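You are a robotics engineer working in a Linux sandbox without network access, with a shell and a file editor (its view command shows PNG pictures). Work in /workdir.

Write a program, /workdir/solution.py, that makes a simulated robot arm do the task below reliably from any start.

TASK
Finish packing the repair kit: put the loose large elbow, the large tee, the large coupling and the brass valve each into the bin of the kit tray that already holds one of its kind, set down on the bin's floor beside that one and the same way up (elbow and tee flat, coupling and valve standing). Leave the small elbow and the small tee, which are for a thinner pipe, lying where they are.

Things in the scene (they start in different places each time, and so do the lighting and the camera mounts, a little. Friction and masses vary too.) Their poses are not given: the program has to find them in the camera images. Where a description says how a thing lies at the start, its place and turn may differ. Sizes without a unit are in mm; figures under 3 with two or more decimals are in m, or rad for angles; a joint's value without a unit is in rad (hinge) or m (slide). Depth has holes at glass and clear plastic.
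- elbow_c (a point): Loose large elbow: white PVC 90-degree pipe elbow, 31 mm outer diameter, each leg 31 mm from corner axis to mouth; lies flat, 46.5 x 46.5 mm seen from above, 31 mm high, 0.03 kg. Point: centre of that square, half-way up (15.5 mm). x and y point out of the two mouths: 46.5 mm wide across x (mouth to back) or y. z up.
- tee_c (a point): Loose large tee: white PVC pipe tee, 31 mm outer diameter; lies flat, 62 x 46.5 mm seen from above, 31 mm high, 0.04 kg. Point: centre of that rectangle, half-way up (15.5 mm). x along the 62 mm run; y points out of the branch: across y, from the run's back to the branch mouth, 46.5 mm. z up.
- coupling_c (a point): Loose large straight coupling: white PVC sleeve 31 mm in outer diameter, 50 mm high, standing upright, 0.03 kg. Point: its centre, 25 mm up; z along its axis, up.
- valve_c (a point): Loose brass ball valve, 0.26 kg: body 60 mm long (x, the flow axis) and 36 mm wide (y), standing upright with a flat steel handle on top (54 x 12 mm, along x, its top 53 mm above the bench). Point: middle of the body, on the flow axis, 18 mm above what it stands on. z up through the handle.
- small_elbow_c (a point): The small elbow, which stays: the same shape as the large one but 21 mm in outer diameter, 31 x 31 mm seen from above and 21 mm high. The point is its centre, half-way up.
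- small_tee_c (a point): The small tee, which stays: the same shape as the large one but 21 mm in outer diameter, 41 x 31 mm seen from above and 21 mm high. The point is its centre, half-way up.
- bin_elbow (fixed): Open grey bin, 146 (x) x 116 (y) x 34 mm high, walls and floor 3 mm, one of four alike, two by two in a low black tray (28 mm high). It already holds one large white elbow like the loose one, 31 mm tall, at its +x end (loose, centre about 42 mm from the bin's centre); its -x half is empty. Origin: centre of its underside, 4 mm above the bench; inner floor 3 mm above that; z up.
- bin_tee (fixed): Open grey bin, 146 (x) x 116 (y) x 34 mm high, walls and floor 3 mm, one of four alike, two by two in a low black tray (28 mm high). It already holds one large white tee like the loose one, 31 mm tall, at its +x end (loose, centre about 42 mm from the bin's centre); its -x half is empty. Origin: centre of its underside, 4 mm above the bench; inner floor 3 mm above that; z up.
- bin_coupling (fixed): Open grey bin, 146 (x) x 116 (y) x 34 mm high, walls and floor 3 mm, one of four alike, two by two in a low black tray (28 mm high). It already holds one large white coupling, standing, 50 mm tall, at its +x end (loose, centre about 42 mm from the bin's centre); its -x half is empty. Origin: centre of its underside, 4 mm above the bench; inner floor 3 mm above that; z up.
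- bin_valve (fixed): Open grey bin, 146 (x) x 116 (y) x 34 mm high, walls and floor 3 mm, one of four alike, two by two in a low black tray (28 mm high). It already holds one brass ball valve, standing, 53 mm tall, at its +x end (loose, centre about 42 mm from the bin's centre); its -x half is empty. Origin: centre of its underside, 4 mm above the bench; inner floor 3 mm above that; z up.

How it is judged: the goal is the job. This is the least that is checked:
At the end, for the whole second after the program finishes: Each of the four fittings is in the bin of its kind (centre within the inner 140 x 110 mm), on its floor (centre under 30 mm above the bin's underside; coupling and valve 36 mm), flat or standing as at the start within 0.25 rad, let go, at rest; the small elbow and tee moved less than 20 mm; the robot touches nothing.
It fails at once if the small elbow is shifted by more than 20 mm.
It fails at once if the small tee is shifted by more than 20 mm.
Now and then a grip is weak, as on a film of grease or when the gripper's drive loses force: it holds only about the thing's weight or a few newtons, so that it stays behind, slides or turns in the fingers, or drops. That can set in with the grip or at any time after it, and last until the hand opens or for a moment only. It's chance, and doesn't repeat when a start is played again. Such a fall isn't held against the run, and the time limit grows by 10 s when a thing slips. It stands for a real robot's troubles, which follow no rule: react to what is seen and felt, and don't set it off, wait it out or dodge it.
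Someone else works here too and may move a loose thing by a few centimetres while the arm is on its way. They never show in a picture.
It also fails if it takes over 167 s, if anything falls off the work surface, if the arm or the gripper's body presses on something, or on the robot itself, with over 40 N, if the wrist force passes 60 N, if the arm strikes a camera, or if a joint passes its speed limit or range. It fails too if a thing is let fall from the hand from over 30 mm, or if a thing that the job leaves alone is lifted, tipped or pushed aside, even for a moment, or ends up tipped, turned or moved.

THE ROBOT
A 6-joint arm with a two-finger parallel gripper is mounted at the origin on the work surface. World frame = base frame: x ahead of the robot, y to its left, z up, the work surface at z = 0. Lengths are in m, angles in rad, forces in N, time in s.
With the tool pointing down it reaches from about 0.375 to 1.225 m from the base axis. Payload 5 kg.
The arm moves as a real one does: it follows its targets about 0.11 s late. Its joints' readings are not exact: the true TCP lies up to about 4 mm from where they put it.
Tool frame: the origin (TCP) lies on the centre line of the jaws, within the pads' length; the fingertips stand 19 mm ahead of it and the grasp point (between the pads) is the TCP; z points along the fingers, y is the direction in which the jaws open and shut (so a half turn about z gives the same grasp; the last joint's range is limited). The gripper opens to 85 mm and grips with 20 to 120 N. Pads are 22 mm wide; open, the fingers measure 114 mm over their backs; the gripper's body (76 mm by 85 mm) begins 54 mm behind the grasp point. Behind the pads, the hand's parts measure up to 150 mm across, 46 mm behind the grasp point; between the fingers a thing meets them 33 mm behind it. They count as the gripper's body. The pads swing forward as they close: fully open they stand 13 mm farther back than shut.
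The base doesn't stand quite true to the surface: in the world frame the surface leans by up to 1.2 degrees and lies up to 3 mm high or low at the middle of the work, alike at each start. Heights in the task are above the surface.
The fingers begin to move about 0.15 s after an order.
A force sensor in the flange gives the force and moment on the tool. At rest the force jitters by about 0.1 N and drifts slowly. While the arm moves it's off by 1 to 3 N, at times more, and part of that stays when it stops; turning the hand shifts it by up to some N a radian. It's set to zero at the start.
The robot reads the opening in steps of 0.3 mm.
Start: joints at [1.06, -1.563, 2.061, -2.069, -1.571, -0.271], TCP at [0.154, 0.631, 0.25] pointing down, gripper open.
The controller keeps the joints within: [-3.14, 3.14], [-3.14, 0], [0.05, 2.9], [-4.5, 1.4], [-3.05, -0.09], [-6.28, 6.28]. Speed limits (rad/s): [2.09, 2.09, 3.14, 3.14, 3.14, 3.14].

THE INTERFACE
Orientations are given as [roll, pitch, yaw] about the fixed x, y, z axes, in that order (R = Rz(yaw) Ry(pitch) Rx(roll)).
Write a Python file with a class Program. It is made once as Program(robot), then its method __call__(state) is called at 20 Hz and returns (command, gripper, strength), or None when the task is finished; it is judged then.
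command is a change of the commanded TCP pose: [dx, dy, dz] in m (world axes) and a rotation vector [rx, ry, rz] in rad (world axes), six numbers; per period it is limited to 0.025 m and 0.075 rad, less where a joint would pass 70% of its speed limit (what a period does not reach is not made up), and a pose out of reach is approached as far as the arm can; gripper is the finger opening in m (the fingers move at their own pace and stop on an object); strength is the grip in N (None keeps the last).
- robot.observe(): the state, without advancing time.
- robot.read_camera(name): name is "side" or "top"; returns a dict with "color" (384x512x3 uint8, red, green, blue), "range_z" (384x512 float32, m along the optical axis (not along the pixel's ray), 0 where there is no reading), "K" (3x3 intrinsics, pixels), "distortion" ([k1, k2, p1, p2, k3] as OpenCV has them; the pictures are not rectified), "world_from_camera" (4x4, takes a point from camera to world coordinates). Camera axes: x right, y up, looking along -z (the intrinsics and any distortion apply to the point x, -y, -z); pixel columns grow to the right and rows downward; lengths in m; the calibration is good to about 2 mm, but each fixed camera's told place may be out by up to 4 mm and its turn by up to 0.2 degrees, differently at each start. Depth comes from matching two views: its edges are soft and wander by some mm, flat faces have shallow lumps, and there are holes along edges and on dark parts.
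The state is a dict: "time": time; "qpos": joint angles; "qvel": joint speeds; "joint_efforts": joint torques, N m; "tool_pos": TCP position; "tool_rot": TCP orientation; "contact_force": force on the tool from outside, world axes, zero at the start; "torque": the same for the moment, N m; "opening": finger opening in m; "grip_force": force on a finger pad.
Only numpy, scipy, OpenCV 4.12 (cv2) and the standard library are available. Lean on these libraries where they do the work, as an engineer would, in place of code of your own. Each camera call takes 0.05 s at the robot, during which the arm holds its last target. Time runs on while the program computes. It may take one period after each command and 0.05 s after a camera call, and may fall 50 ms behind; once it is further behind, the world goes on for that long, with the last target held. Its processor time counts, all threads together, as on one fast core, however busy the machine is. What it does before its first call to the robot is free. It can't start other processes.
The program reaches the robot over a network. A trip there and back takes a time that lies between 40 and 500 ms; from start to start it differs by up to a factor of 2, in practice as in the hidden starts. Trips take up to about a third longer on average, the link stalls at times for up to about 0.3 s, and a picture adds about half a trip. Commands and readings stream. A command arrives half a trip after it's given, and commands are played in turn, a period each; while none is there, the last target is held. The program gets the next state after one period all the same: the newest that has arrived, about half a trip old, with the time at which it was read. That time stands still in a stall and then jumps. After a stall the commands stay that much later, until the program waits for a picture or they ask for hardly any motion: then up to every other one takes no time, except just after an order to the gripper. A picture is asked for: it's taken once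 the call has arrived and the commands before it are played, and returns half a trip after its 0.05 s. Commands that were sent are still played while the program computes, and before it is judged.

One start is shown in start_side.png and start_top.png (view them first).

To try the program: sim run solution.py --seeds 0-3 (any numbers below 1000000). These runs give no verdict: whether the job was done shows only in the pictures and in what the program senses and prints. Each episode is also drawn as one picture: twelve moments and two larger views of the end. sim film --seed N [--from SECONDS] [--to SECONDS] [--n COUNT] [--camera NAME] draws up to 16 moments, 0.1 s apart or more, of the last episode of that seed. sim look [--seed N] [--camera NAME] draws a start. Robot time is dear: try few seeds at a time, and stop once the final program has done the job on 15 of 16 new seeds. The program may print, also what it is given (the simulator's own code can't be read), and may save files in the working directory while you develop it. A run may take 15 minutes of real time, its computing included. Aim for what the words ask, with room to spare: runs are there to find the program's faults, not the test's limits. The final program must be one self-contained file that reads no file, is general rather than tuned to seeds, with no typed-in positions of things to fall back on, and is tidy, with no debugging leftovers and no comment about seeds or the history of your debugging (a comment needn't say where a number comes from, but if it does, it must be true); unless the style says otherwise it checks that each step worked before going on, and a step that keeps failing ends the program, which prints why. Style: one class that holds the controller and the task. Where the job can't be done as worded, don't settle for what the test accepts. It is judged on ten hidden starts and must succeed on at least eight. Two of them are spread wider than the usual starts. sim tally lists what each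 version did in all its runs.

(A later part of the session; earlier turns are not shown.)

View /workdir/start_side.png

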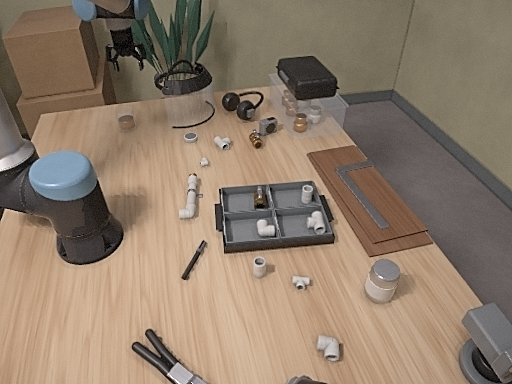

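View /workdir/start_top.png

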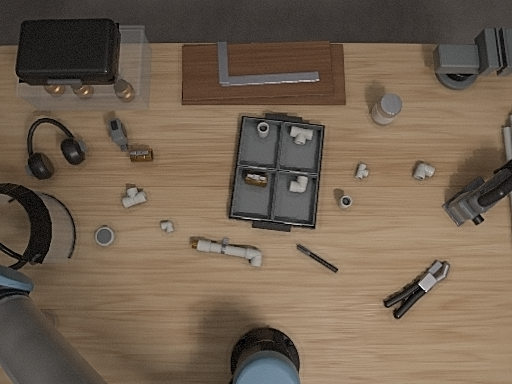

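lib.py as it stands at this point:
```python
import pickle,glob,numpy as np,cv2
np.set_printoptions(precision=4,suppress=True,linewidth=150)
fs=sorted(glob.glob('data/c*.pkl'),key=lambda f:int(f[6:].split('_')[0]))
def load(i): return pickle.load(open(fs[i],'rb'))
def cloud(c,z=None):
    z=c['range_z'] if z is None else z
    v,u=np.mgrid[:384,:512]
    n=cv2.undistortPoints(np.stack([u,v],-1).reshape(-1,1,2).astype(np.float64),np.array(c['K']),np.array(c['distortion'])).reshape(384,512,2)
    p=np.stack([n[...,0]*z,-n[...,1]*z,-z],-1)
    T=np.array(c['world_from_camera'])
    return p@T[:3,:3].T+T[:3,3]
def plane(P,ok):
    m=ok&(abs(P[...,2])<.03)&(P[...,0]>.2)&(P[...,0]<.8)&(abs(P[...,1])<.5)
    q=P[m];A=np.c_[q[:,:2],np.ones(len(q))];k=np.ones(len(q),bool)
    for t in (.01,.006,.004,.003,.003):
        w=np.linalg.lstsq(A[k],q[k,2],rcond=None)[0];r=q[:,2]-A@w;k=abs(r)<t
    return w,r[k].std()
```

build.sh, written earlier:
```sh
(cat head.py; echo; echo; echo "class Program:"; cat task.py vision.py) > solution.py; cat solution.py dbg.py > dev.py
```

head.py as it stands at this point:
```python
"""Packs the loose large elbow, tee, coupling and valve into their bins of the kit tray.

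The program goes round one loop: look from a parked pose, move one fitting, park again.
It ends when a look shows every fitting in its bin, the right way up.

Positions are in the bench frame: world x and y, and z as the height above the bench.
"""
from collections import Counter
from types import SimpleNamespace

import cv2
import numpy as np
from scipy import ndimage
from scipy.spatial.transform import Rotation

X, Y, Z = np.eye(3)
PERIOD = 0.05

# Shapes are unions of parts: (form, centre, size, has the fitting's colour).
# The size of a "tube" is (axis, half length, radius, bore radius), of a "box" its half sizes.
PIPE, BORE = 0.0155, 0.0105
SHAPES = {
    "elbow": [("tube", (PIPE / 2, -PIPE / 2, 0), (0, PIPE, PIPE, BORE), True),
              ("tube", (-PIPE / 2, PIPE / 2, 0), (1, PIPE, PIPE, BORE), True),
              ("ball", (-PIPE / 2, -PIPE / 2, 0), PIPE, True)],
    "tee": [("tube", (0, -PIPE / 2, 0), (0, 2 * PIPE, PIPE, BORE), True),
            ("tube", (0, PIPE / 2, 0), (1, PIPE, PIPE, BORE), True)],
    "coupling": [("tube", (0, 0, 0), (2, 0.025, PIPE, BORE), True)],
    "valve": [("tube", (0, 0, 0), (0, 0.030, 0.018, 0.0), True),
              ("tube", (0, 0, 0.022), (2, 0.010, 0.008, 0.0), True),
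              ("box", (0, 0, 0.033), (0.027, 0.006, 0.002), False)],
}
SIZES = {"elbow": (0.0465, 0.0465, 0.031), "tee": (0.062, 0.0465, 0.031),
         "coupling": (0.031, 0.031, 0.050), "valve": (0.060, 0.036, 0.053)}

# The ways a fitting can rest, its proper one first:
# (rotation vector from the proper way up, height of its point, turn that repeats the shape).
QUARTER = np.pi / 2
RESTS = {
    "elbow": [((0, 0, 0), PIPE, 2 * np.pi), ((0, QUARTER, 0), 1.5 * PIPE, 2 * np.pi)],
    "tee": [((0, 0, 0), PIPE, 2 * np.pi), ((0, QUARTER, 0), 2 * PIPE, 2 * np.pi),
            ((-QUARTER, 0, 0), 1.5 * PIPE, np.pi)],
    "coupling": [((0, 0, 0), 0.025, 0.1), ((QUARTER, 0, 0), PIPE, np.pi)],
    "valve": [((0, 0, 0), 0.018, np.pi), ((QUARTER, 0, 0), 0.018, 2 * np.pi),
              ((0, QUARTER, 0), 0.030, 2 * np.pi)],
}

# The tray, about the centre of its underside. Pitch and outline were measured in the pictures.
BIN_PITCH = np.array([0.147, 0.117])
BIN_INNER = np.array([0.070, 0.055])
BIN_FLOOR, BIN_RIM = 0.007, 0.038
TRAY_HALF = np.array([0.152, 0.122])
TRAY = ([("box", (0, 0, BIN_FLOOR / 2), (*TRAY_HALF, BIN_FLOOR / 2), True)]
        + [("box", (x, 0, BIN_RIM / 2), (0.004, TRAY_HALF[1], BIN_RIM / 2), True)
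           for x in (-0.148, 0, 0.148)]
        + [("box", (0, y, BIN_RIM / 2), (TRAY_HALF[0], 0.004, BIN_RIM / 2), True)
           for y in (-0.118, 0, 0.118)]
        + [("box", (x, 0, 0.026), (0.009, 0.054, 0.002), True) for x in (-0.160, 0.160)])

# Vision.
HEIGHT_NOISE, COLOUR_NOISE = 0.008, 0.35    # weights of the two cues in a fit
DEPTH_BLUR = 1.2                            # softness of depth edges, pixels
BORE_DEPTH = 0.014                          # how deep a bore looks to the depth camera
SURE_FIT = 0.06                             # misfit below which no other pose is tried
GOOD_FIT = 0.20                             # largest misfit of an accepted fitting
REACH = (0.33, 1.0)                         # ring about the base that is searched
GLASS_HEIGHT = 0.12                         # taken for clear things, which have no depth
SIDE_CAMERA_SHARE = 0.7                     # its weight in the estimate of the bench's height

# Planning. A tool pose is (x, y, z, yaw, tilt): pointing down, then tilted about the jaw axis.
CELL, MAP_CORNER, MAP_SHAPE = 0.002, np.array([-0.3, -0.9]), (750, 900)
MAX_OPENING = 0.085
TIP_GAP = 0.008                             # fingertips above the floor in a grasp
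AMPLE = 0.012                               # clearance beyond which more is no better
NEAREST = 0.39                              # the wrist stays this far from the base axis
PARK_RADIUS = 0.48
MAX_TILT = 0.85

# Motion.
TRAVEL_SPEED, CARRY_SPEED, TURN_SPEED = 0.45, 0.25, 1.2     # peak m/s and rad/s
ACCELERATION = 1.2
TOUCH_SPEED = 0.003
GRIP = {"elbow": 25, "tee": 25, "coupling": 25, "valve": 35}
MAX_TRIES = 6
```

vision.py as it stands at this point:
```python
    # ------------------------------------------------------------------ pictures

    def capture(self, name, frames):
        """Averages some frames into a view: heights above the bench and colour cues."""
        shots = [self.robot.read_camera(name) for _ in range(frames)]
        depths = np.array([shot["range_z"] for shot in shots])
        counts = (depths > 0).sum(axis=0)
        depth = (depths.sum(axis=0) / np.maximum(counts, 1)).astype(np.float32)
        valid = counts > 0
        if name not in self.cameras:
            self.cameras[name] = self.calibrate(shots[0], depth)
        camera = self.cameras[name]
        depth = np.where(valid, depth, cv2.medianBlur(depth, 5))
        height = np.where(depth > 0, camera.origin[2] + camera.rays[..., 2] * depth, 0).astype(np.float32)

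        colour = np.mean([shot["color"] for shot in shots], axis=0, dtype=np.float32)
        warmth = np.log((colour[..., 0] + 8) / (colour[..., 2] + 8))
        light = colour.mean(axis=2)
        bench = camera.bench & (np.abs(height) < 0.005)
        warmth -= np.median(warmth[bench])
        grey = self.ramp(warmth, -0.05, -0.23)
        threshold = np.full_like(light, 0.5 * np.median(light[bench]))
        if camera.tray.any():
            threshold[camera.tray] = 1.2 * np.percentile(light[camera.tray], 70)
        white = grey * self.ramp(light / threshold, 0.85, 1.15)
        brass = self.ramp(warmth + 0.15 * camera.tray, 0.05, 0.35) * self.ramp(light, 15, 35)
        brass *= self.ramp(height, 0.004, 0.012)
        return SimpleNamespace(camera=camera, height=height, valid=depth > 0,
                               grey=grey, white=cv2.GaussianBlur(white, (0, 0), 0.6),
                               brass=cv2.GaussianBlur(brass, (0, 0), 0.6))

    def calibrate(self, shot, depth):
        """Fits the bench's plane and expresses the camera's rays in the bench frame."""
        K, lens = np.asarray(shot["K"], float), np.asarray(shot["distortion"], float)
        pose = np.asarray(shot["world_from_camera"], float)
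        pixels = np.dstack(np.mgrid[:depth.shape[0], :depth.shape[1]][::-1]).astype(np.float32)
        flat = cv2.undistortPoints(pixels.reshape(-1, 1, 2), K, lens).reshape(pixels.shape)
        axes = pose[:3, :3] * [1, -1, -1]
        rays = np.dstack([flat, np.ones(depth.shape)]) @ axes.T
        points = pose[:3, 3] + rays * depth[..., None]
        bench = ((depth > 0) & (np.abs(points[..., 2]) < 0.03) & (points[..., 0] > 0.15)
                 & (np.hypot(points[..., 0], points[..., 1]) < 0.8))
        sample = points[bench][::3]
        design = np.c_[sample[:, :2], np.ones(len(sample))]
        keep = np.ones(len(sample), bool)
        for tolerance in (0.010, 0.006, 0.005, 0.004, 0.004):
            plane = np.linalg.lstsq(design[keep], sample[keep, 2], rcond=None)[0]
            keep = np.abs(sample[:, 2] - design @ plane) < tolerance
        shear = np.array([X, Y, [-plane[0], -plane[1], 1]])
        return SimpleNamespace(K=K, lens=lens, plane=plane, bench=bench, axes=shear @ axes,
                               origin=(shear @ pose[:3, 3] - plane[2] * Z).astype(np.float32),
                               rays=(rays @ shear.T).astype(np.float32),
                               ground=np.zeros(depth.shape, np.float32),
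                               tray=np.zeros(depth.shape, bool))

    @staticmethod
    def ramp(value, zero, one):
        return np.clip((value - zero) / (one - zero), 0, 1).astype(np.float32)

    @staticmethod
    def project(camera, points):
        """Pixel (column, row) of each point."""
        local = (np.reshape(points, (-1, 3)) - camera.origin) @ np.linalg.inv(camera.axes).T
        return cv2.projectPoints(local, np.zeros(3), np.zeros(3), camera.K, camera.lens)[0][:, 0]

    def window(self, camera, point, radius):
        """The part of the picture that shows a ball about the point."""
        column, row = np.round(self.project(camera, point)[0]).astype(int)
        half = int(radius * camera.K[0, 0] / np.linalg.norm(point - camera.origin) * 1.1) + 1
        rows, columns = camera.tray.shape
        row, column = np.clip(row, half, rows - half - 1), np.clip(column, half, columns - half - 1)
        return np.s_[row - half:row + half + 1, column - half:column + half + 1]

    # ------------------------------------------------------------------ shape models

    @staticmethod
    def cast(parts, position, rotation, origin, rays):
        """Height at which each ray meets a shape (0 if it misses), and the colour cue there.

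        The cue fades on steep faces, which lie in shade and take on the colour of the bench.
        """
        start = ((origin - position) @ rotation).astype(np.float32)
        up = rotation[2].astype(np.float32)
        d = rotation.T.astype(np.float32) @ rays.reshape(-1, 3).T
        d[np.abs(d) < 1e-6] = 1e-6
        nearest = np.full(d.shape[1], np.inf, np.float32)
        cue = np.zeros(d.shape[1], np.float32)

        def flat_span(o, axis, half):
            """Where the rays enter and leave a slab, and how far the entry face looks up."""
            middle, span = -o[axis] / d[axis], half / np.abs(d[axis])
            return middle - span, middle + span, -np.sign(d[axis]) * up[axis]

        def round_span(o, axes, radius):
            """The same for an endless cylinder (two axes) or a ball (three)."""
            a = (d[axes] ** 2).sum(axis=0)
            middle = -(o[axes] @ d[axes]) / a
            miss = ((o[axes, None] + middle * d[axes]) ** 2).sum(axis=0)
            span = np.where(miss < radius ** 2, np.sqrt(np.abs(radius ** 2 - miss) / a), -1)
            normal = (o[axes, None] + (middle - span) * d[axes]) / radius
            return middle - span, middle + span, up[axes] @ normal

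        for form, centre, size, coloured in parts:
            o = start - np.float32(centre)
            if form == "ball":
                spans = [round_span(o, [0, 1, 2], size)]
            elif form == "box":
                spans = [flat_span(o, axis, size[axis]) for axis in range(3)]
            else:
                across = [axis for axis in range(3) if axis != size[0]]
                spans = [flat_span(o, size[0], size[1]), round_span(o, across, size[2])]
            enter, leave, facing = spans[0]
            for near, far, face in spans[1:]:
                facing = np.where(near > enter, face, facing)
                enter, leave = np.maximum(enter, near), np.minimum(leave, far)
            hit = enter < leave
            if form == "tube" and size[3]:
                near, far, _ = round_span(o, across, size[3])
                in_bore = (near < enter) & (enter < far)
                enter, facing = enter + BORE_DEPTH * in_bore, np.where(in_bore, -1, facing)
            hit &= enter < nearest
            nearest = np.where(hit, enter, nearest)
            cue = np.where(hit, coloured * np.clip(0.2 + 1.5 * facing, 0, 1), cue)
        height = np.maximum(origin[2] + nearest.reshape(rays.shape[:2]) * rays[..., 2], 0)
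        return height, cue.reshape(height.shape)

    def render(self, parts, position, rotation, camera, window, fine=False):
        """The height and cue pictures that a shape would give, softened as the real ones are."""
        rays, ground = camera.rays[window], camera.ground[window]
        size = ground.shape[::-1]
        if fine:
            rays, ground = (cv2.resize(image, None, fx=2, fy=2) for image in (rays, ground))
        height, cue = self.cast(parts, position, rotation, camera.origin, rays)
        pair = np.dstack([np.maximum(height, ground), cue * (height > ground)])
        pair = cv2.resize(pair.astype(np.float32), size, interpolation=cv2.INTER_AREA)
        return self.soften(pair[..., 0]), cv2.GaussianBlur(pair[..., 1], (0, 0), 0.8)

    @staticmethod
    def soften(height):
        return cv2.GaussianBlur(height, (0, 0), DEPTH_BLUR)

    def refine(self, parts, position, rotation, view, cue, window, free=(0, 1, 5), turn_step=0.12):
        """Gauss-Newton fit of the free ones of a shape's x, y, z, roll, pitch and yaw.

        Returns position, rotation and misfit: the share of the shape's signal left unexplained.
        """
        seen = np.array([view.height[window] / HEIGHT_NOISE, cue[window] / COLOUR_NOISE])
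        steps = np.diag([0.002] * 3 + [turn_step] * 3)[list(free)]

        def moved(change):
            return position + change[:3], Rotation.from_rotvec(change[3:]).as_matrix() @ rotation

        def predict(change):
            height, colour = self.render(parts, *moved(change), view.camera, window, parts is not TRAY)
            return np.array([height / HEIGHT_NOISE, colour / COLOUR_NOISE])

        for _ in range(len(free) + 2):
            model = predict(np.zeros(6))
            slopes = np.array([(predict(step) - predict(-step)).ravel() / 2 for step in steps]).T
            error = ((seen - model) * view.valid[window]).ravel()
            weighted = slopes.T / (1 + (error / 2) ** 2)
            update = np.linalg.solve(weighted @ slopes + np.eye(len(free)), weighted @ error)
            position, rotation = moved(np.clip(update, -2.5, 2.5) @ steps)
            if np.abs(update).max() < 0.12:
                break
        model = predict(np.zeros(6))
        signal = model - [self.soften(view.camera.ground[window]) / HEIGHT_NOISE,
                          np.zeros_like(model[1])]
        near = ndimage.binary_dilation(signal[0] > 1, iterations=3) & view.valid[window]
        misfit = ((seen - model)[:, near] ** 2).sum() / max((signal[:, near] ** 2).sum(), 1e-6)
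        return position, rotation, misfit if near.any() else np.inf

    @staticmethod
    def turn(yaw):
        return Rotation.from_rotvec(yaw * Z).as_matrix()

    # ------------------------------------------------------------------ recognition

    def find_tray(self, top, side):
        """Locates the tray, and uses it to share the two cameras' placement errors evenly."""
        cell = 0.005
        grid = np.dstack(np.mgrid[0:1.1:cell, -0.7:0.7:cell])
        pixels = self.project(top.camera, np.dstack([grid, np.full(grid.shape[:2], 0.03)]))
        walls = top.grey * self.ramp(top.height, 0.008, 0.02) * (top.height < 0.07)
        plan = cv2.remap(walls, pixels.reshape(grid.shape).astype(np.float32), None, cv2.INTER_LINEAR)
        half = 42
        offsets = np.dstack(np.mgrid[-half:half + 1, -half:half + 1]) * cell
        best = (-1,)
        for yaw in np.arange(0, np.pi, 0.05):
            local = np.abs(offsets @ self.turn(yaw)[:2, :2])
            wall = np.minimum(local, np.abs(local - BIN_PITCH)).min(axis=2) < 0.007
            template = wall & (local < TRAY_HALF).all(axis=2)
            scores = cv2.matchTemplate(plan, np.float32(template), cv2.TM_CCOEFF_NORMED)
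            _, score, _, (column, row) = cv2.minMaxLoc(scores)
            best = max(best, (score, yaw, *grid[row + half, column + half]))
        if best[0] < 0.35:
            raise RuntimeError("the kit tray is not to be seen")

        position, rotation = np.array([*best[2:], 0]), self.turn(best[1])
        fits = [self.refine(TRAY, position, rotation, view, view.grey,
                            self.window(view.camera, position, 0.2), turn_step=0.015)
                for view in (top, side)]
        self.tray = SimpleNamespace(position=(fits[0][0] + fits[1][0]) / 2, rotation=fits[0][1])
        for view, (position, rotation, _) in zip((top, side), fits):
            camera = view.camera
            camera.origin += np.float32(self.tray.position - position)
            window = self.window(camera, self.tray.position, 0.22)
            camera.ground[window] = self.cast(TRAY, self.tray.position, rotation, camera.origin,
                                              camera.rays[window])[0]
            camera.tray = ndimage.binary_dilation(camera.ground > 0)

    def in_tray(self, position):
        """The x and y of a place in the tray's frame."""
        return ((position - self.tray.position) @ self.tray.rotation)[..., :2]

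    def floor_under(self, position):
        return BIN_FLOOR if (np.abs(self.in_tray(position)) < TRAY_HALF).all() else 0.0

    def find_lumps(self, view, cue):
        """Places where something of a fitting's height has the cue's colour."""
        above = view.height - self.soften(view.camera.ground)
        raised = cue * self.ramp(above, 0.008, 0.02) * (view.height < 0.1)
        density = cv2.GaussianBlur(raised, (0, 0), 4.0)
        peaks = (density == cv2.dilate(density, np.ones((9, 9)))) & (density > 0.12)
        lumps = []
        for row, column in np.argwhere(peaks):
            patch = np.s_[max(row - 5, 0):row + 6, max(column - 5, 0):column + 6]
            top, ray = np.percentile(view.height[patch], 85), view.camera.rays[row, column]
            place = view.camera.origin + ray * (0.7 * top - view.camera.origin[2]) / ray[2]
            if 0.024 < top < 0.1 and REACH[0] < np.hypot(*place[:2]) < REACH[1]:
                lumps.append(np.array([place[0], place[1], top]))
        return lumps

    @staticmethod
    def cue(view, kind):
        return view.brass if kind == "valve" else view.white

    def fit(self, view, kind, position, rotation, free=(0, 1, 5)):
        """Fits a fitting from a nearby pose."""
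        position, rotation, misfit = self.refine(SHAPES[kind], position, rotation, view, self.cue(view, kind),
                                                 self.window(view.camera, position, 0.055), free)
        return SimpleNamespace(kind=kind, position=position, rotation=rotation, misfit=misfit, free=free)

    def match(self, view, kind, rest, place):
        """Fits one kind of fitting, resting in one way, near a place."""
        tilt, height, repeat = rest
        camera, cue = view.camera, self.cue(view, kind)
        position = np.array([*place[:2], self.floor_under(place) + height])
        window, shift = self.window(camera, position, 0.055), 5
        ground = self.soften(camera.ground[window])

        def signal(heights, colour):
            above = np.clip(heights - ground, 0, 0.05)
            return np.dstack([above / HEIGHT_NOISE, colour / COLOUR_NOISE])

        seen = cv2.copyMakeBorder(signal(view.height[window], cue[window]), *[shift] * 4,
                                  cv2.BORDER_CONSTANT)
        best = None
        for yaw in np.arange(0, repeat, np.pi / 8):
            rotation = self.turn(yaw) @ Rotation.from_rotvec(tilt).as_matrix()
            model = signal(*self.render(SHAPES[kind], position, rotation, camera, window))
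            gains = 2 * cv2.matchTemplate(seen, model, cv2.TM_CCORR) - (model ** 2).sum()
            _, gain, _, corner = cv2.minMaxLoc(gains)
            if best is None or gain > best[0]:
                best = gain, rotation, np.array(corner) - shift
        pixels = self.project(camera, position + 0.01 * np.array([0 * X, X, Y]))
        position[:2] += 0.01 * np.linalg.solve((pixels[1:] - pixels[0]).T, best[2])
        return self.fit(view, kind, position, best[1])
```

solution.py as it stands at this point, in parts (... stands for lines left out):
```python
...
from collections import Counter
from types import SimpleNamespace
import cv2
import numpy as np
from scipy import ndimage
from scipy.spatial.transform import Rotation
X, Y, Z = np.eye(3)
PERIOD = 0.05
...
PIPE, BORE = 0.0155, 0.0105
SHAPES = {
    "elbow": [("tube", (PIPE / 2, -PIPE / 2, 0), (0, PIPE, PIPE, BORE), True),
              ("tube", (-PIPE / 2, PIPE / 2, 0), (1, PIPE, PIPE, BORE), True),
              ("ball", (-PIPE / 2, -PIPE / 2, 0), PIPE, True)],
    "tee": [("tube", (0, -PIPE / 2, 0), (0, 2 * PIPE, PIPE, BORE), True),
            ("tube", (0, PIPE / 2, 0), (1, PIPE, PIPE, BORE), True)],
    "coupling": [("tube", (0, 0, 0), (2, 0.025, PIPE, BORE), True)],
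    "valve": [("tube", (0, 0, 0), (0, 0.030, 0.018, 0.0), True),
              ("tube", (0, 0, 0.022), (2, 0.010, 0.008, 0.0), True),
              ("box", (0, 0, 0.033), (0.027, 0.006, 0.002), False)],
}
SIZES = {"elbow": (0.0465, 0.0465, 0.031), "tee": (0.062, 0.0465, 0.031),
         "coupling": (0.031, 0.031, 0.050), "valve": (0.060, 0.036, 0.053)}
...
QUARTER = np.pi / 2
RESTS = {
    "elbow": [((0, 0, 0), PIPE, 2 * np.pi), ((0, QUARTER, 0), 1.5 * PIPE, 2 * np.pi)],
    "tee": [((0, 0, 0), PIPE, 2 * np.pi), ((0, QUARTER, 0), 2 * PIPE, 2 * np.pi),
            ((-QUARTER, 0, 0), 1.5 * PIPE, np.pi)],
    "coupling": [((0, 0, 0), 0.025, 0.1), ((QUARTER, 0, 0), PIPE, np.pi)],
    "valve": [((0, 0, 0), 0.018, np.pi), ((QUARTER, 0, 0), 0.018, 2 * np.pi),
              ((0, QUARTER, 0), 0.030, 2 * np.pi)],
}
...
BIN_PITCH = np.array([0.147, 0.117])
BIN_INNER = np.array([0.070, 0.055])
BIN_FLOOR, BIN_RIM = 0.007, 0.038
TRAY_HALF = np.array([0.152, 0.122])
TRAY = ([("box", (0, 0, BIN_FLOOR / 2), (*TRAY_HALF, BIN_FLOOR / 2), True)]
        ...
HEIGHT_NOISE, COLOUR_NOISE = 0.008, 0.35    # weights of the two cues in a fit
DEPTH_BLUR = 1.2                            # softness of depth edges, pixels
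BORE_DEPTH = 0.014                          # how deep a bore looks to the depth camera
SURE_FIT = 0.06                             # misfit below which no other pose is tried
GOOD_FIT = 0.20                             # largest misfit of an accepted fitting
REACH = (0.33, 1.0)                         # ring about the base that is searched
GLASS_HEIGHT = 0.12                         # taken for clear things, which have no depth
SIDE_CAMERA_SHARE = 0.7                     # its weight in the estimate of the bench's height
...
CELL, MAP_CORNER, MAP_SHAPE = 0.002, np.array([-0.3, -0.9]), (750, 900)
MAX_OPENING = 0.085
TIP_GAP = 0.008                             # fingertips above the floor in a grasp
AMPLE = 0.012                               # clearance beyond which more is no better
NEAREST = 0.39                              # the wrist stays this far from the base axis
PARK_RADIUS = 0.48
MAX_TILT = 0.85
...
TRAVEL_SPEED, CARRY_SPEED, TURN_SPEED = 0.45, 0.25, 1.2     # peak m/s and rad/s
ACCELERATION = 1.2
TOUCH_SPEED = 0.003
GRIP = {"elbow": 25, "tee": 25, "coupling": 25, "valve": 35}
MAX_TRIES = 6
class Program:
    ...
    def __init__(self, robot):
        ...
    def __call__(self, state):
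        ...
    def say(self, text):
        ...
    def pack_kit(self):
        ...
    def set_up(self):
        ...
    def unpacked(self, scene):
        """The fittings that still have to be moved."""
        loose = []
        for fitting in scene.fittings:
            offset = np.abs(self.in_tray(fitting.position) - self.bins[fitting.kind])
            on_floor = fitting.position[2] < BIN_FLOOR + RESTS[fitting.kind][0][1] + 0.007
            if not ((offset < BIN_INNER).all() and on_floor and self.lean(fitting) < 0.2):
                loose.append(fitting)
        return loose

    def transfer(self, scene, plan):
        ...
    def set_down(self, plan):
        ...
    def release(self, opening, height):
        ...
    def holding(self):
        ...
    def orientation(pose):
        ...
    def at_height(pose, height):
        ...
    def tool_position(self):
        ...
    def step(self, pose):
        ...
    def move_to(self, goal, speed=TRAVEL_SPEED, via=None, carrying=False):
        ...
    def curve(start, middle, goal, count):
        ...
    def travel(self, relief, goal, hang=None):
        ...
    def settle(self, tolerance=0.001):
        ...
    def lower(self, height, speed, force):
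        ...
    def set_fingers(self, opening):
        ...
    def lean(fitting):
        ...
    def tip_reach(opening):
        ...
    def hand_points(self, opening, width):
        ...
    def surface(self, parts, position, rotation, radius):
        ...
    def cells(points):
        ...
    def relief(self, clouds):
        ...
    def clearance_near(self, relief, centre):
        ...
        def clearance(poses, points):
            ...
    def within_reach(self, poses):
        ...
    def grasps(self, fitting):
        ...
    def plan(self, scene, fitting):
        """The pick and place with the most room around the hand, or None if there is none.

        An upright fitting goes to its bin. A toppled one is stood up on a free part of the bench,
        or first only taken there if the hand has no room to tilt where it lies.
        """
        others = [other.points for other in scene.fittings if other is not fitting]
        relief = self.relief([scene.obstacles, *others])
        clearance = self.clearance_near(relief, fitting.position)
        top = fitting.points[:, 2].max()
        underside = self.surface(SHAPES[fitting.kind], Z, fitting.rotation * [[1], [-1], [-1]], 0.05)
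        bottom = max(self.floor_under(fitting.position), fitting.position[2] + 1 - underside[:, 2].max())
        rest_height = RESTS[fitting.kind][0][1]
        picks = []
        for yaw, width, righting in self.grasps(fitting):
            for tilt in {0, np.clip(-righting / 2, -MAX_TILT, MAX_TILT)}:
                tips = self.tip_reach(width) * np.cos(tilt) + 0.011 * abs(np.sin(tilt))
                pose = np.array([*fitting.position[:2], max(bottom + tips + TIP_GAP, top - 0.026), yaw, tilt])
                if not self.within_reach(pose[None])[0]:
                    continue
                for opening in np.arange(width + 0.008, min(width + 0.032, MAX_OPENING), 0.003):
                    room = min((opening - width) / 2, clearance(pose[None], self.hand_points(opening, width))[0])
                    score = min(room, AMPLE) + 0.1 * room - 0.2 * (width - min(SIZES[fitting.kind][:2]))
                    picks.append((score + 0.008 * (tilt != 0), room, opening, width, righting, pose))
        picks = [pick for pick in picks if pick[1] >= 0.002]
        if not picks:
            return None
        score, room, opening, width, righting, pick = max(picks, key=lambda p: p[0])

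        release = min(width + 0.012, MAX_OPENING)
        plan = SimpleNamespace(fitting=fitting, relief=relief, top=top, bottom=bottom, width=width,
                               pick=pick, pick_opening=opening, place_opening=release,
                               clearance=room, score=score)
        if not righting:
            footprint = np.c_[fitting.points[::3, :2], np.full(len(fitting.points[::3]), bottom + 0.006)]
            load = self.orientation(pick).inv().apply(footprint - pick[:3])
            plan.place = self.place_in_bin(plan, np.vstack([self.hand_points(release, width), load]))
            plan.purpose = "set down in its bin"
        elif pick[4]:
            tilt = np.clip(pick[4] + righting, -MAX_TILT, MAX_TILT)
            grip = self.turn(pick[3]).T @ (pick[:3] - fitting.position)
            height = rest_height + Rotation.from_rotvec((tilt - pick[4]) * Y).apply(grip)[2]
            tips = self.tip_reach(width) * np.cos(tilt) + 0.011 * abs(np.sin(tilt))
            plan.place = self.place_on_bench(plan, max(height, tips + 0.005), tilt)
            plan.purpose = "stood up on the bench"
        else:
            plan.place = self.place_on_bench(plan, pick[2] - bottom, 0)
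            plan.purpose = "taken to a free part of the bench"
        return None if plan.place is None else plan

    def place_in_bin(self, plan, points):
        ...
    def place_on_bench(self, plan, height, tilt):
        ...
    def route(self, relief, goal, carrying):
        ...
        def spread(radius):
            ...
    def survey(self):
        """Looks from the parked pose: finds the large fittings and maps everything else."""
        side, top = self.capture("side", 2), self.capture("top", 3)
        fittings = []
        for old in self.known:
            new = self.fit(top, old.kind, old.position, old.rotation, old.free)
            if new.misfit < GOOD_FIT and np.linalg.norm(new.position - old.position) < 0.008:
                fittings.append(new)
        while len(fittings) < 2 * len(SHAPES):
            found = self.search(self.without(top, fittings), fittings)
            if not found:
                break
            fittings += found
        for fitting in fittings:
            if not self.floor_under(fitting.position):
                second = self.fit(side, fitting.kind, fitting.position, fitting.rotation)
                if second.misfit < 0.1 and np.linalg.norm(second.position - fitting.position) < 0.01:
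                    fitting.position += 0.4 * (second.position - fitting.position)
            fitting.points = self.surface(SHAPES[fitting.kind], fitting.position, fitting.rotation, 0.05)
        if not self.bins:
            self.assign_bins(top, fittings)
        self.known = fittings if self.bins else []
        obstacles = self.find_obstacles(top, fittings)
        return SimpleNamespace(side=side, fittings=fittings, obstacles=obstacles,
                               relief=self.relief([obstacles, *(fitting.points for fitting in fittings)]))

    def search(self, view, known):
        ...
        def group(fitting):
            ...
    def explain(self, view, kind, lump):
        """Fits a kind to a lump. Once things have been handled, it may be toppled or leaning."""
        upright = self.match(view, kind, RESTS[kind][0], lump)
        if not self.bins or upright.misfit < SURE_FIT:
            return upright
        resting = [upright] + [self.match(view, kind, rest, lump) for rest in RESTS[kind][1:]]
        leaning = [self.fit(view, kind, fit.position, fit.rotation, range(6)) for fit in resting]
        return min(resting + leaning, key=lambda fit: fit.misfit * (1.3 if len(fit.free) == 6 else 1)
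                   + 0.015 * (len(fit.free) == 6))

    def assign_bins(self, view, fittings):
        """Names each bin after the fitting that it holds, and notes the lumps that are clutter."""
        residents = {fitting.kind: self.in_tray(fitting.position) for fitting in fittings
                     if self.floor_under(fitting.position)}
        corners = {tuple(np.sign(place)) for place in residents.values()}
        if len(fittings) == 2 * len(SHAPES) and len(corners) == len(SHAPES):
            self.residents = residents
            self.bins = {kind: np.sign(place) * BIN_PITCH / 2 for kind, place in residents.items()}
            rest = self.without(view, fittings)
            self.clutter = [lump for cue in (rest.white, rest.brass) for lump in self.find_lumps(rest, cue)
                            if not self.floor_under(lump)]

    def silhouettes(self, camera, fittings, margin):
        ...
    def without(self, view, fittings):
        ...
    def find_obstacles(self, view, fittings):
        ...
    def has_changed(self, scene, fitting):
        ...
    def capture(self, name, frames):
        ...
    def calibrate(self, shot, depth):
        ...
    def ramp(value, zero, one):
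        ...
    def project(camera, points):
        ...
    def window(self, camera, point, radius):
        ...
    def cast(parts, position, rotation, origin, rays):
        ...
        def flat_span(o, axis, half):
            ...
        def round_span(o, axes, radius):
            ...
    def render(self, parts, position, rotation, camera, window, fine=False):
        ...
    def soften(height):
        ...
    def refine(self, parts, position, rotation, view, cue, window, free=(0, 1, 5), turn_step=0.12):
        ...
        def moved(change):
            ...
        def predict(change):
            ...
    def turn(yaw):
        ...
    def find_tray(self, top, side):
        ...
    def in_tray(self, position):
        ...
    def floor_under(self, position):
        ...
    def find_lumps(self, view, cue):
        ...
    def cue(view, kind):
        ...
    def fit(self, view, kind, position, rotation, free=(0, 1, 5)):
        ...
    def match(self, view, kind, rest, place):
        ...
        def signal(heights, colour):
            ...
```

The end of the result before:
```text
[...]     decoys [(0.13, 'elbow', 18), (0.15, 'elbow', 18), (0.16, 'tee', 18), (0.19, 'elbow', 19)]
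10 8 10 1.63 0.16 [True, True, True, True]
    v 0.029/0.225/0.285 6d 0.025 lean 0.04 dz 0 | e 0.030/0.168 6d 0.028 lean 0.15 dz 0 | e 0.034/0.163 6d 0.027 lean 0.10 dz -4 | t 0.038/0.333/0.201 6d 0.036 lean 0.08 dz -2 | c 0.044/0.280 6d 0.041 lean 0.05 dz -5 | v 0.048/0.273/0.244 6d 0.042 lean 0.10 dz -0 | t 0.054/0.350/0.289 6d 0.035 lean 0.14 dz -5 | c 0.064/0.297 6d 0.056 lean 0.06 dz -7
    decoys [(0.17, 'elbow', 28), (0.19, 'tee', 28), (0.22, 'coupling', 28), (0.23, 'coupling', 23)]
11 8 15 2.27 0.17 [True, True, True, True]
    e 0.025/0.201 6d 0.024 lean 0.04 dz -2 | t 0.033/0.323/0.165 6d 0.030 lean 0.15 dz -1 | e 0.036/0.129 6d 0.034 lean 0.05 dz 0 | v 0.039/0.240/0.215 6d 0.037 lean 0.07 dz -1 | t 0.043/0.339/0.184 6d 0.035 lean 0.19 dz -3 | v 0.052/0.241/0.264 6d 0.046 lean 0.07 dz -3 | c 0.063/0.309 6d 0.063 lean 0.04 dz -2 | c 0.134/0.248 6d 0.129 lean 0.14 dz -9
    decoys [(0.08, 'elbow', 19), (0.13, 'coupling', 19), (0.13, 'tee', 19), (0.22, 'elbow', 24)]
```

```bash
cd /workdir; cat > ed.py <<'E'
class Ed:
    def __init__(s,f): s.f=f;s.s=open(f).read()
    def rep(s,a,b,n=1):
        assert s.s.count(a)==n,(s.s.count(a),a)
        s.s=s.s.replace(a,b)
    def between(s,a,b,t):
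        i=s.s.index(a);j=s.s.index(b,i) if b else len(s.s);s.s=s.s[:i]+t+s.s[j:]
    def save(s): open(s.f,'w').write(s.s)
E
python3 - <<'E'
from ed import Ed
e=Ed('head.py')
e.between("# The ways a fitting","# The tray",'''# The ways a fitting can rest, its proper one first:
# (rotation vector from the proper way up, turn about the vertical that repeats the shape).
QUARTER, HALF, FULL = np.pi / 2, np.pi, 2 * np.pi
RESTS = {
    "elbow": [(0 * Z, FULL), (QUARTER * Y, FULL)],
    "tee": [(0 * Z, FULL), (QUARTER * Y, FULL), (-QUARTER * X, HALF)],
    "coupling": [(0 * Z, 0.1), (QUARTER * X, HALF)],
    "valve": [(0 * Z, HALF), (QUARTER * X, FULL), (QUARTER * Y, FULL)],
}

''')
e.rep("SURE_FIT = 0.06 ","SURE_FIT = 0.08 ")
e.save()
e=Ed('vision.py')
e.rep("""        tilt, height, repeat = rest
""","""        tilt, repeat = Rotation.from_rotvec(rest[0]).as_matrix(), rest[1]
""")
e.rep("self.floor_under(place) + height]","self.floor_under(place) + self.extent(kind, -tilt[2])]")
e.rep("self.turn(yaw) @ Rotation.from_rotvec(tilt).as_matrix()","self.turn(yaw) @ tilt")
e.rep(", misfit=misfit, free=free)",", misfit=misfit)")
e.rep("    @staticmethod\n    def soften",'''    @staticmethod
    def extent(kind, direction):
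        """How far a fitting reaches from its point along a direction in its own frame."""
        def reach(form, size):
            if form == "tube":
                along = min(abs(direction[size[0]]), 1)
                return size[1] * along + size[2] * np.sqrt(1 - along ** 2)
            return size if form == "ball" else np.abs(direction) @ size

        return max(direction @ centre + reach(form, size) for form, centre, size, _ in SHAPES[kind])

    @staticmethod
    def soften''')
e.rep("def find_lumps(self, view, cue):","def find_lumps(self, view, cue, lowest=0.024):")
e.rep("0.024 < top","lowest < top")
e.save()
e=Ed('task.py')
e.rep(", old.free)",")")
e.between("        leaning = [self.fit","    def assign_bins",'''        best = min(resting, key=lambda fit: fit.misfit)
        if best is upright and best.misfit < LEANING_FIT:
            return best
        leaning = min((self.fit_leaning(view, fit) for fit in resting), key=lambda fit: fit.misfit)
        return leaning if leaning.misfit < 0.65 * best.misfit else best

    def fit_leaning(self, view, fitting):
        """Frees a fit to tilt and to rise, but not to sink into what it lies on."""
        free = self.fit(view, fitting.kind, fitting.position, fitting.rotation, range(6))
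        lowest = self.floor_under(free.position) + self.extent(free.kind, -free.rotation[2])
        free.position[2] = max(free.position[2], lowest)
        return self.fit(view, free.kind, free.position, free.rotation)

''')
e.rep("self.find_lumps(rest, cue)\n","self.find_lumps(rest, cue, 0.012)\n")
e.rep("BIN_FLOOR + RESTS[fitting.kind][0][1] + 0.007","BIN_FLOOR + self.extent(fitting.kind, -Z) + 0.005")
e.between("        top = fitting.points[:, 2].max()\n","        picks = []",'''        top = fitting.position[2] + self.extent(fitting.kind, fitting.rotation[2])
        bottom = fitting.position[2] - self.extent(fitting.kind, -fitting.rotation[2])
''')
e.rep("height = rest_height +","height = self.extent(fitting.kind, -Z) +")
e.save()
e=Ed('head.py');e.rep("GOOD_FIT =","LEANING_FIT = 0.11                          # misfit above which an upright fitting may be leaning\nGOOD_FIT =");e.save()
E
sh build.sh; cat > tune.py <<'E'
from lib import *
import time,solution
from solution import *
class R:
    def __init__(s,d): s.d=d;s.i=0
    def read_camera(s,n): s.i+=1;return s.d[n][s.i%3]
S=[]
for i in range(12):
    d=load(i);p=solution.Program(R(d));p.state=d['st'];p.set_up();sc=p.survey();S.append((p,sc,p.capture('top',3)))
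for b,bd in ((1.2,.014),(1.5,.014),(1.8,.014),(2.1,.014),(1.5,.02),(1.5,.028),(1.8,.02)):
    solution.DEPTH_BLUR=b;solution.BORE_DEPTH=bd;M={}
    for p,sc,top in S:
        for f in sc.fittings: M.setdefault(f.kind[0]+('T' if p.floor_under(f.position) else ''),[]).append(p.fit(top,f.kind,f.position,f.rotation).misfit)
    print(b,bd,' '.join('%s %.3f/%.3f'%(k,np.mean(v),max(v)) for k,v in sorted(M.items())))
E
python3 tune.py
```

```text
1.2 0.014 c 0.078/0.112 cT 0.082/0.134 e 0.031/0.052 eT 0.056/0.114 t 0.034/0.068 tT 0.059/0.082 v 0.041/0.064 vT 0.045/0.074
1.5 0.014 c 0.075/0.111 cT 0.080/0.138 e 0.030/0.051 eT 0.055/0.114 t 0.033/0.068 tT 0.058/0.081 v 0.041/0.065 vT 0.044/0.076
1.8 0.014 c 0.080/0.119 cT 0.085/0.144 e 0.032/0.052 eT 0.057/0.117 t 0.034/0.069 tT 0.061/0.083 v 0.045/0.071 vT 0.049/0.082
2.1 0.014 c 0.091/0.134 cT 0.095/0.156 e 0.037/0.055 eT 0.061/0.122 t 0.038/0.074 tT 0.067/0.090 v 0.054/0.082 vT 0.059/0.093
1.5 0.02 c 0.075/0.113 cT 0.078/0.141 e 0.030/0.052 eT 0.055/0.114 t 0.033/0.067 tT 0.058/0.081 v 0.041/0.065 vT 0.044/0.076
1.5 0.028 c 0.091/0.133 cT 0.090/0.160 e 0.030/0.052 eT 0.055/0.114 t 0.032/0.067 tT 0.058/0.081 v 0.041/0.065 vT 0.044/0.076
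1.8 0.02 c 0.083/0.122 cT 0.085/0.149 e 0.032/0.052 eT 0.057/0.117 t 0.034/0.069 tT 0.061/0.082 v 0.045/0.071 vT 0.049/0.082
```

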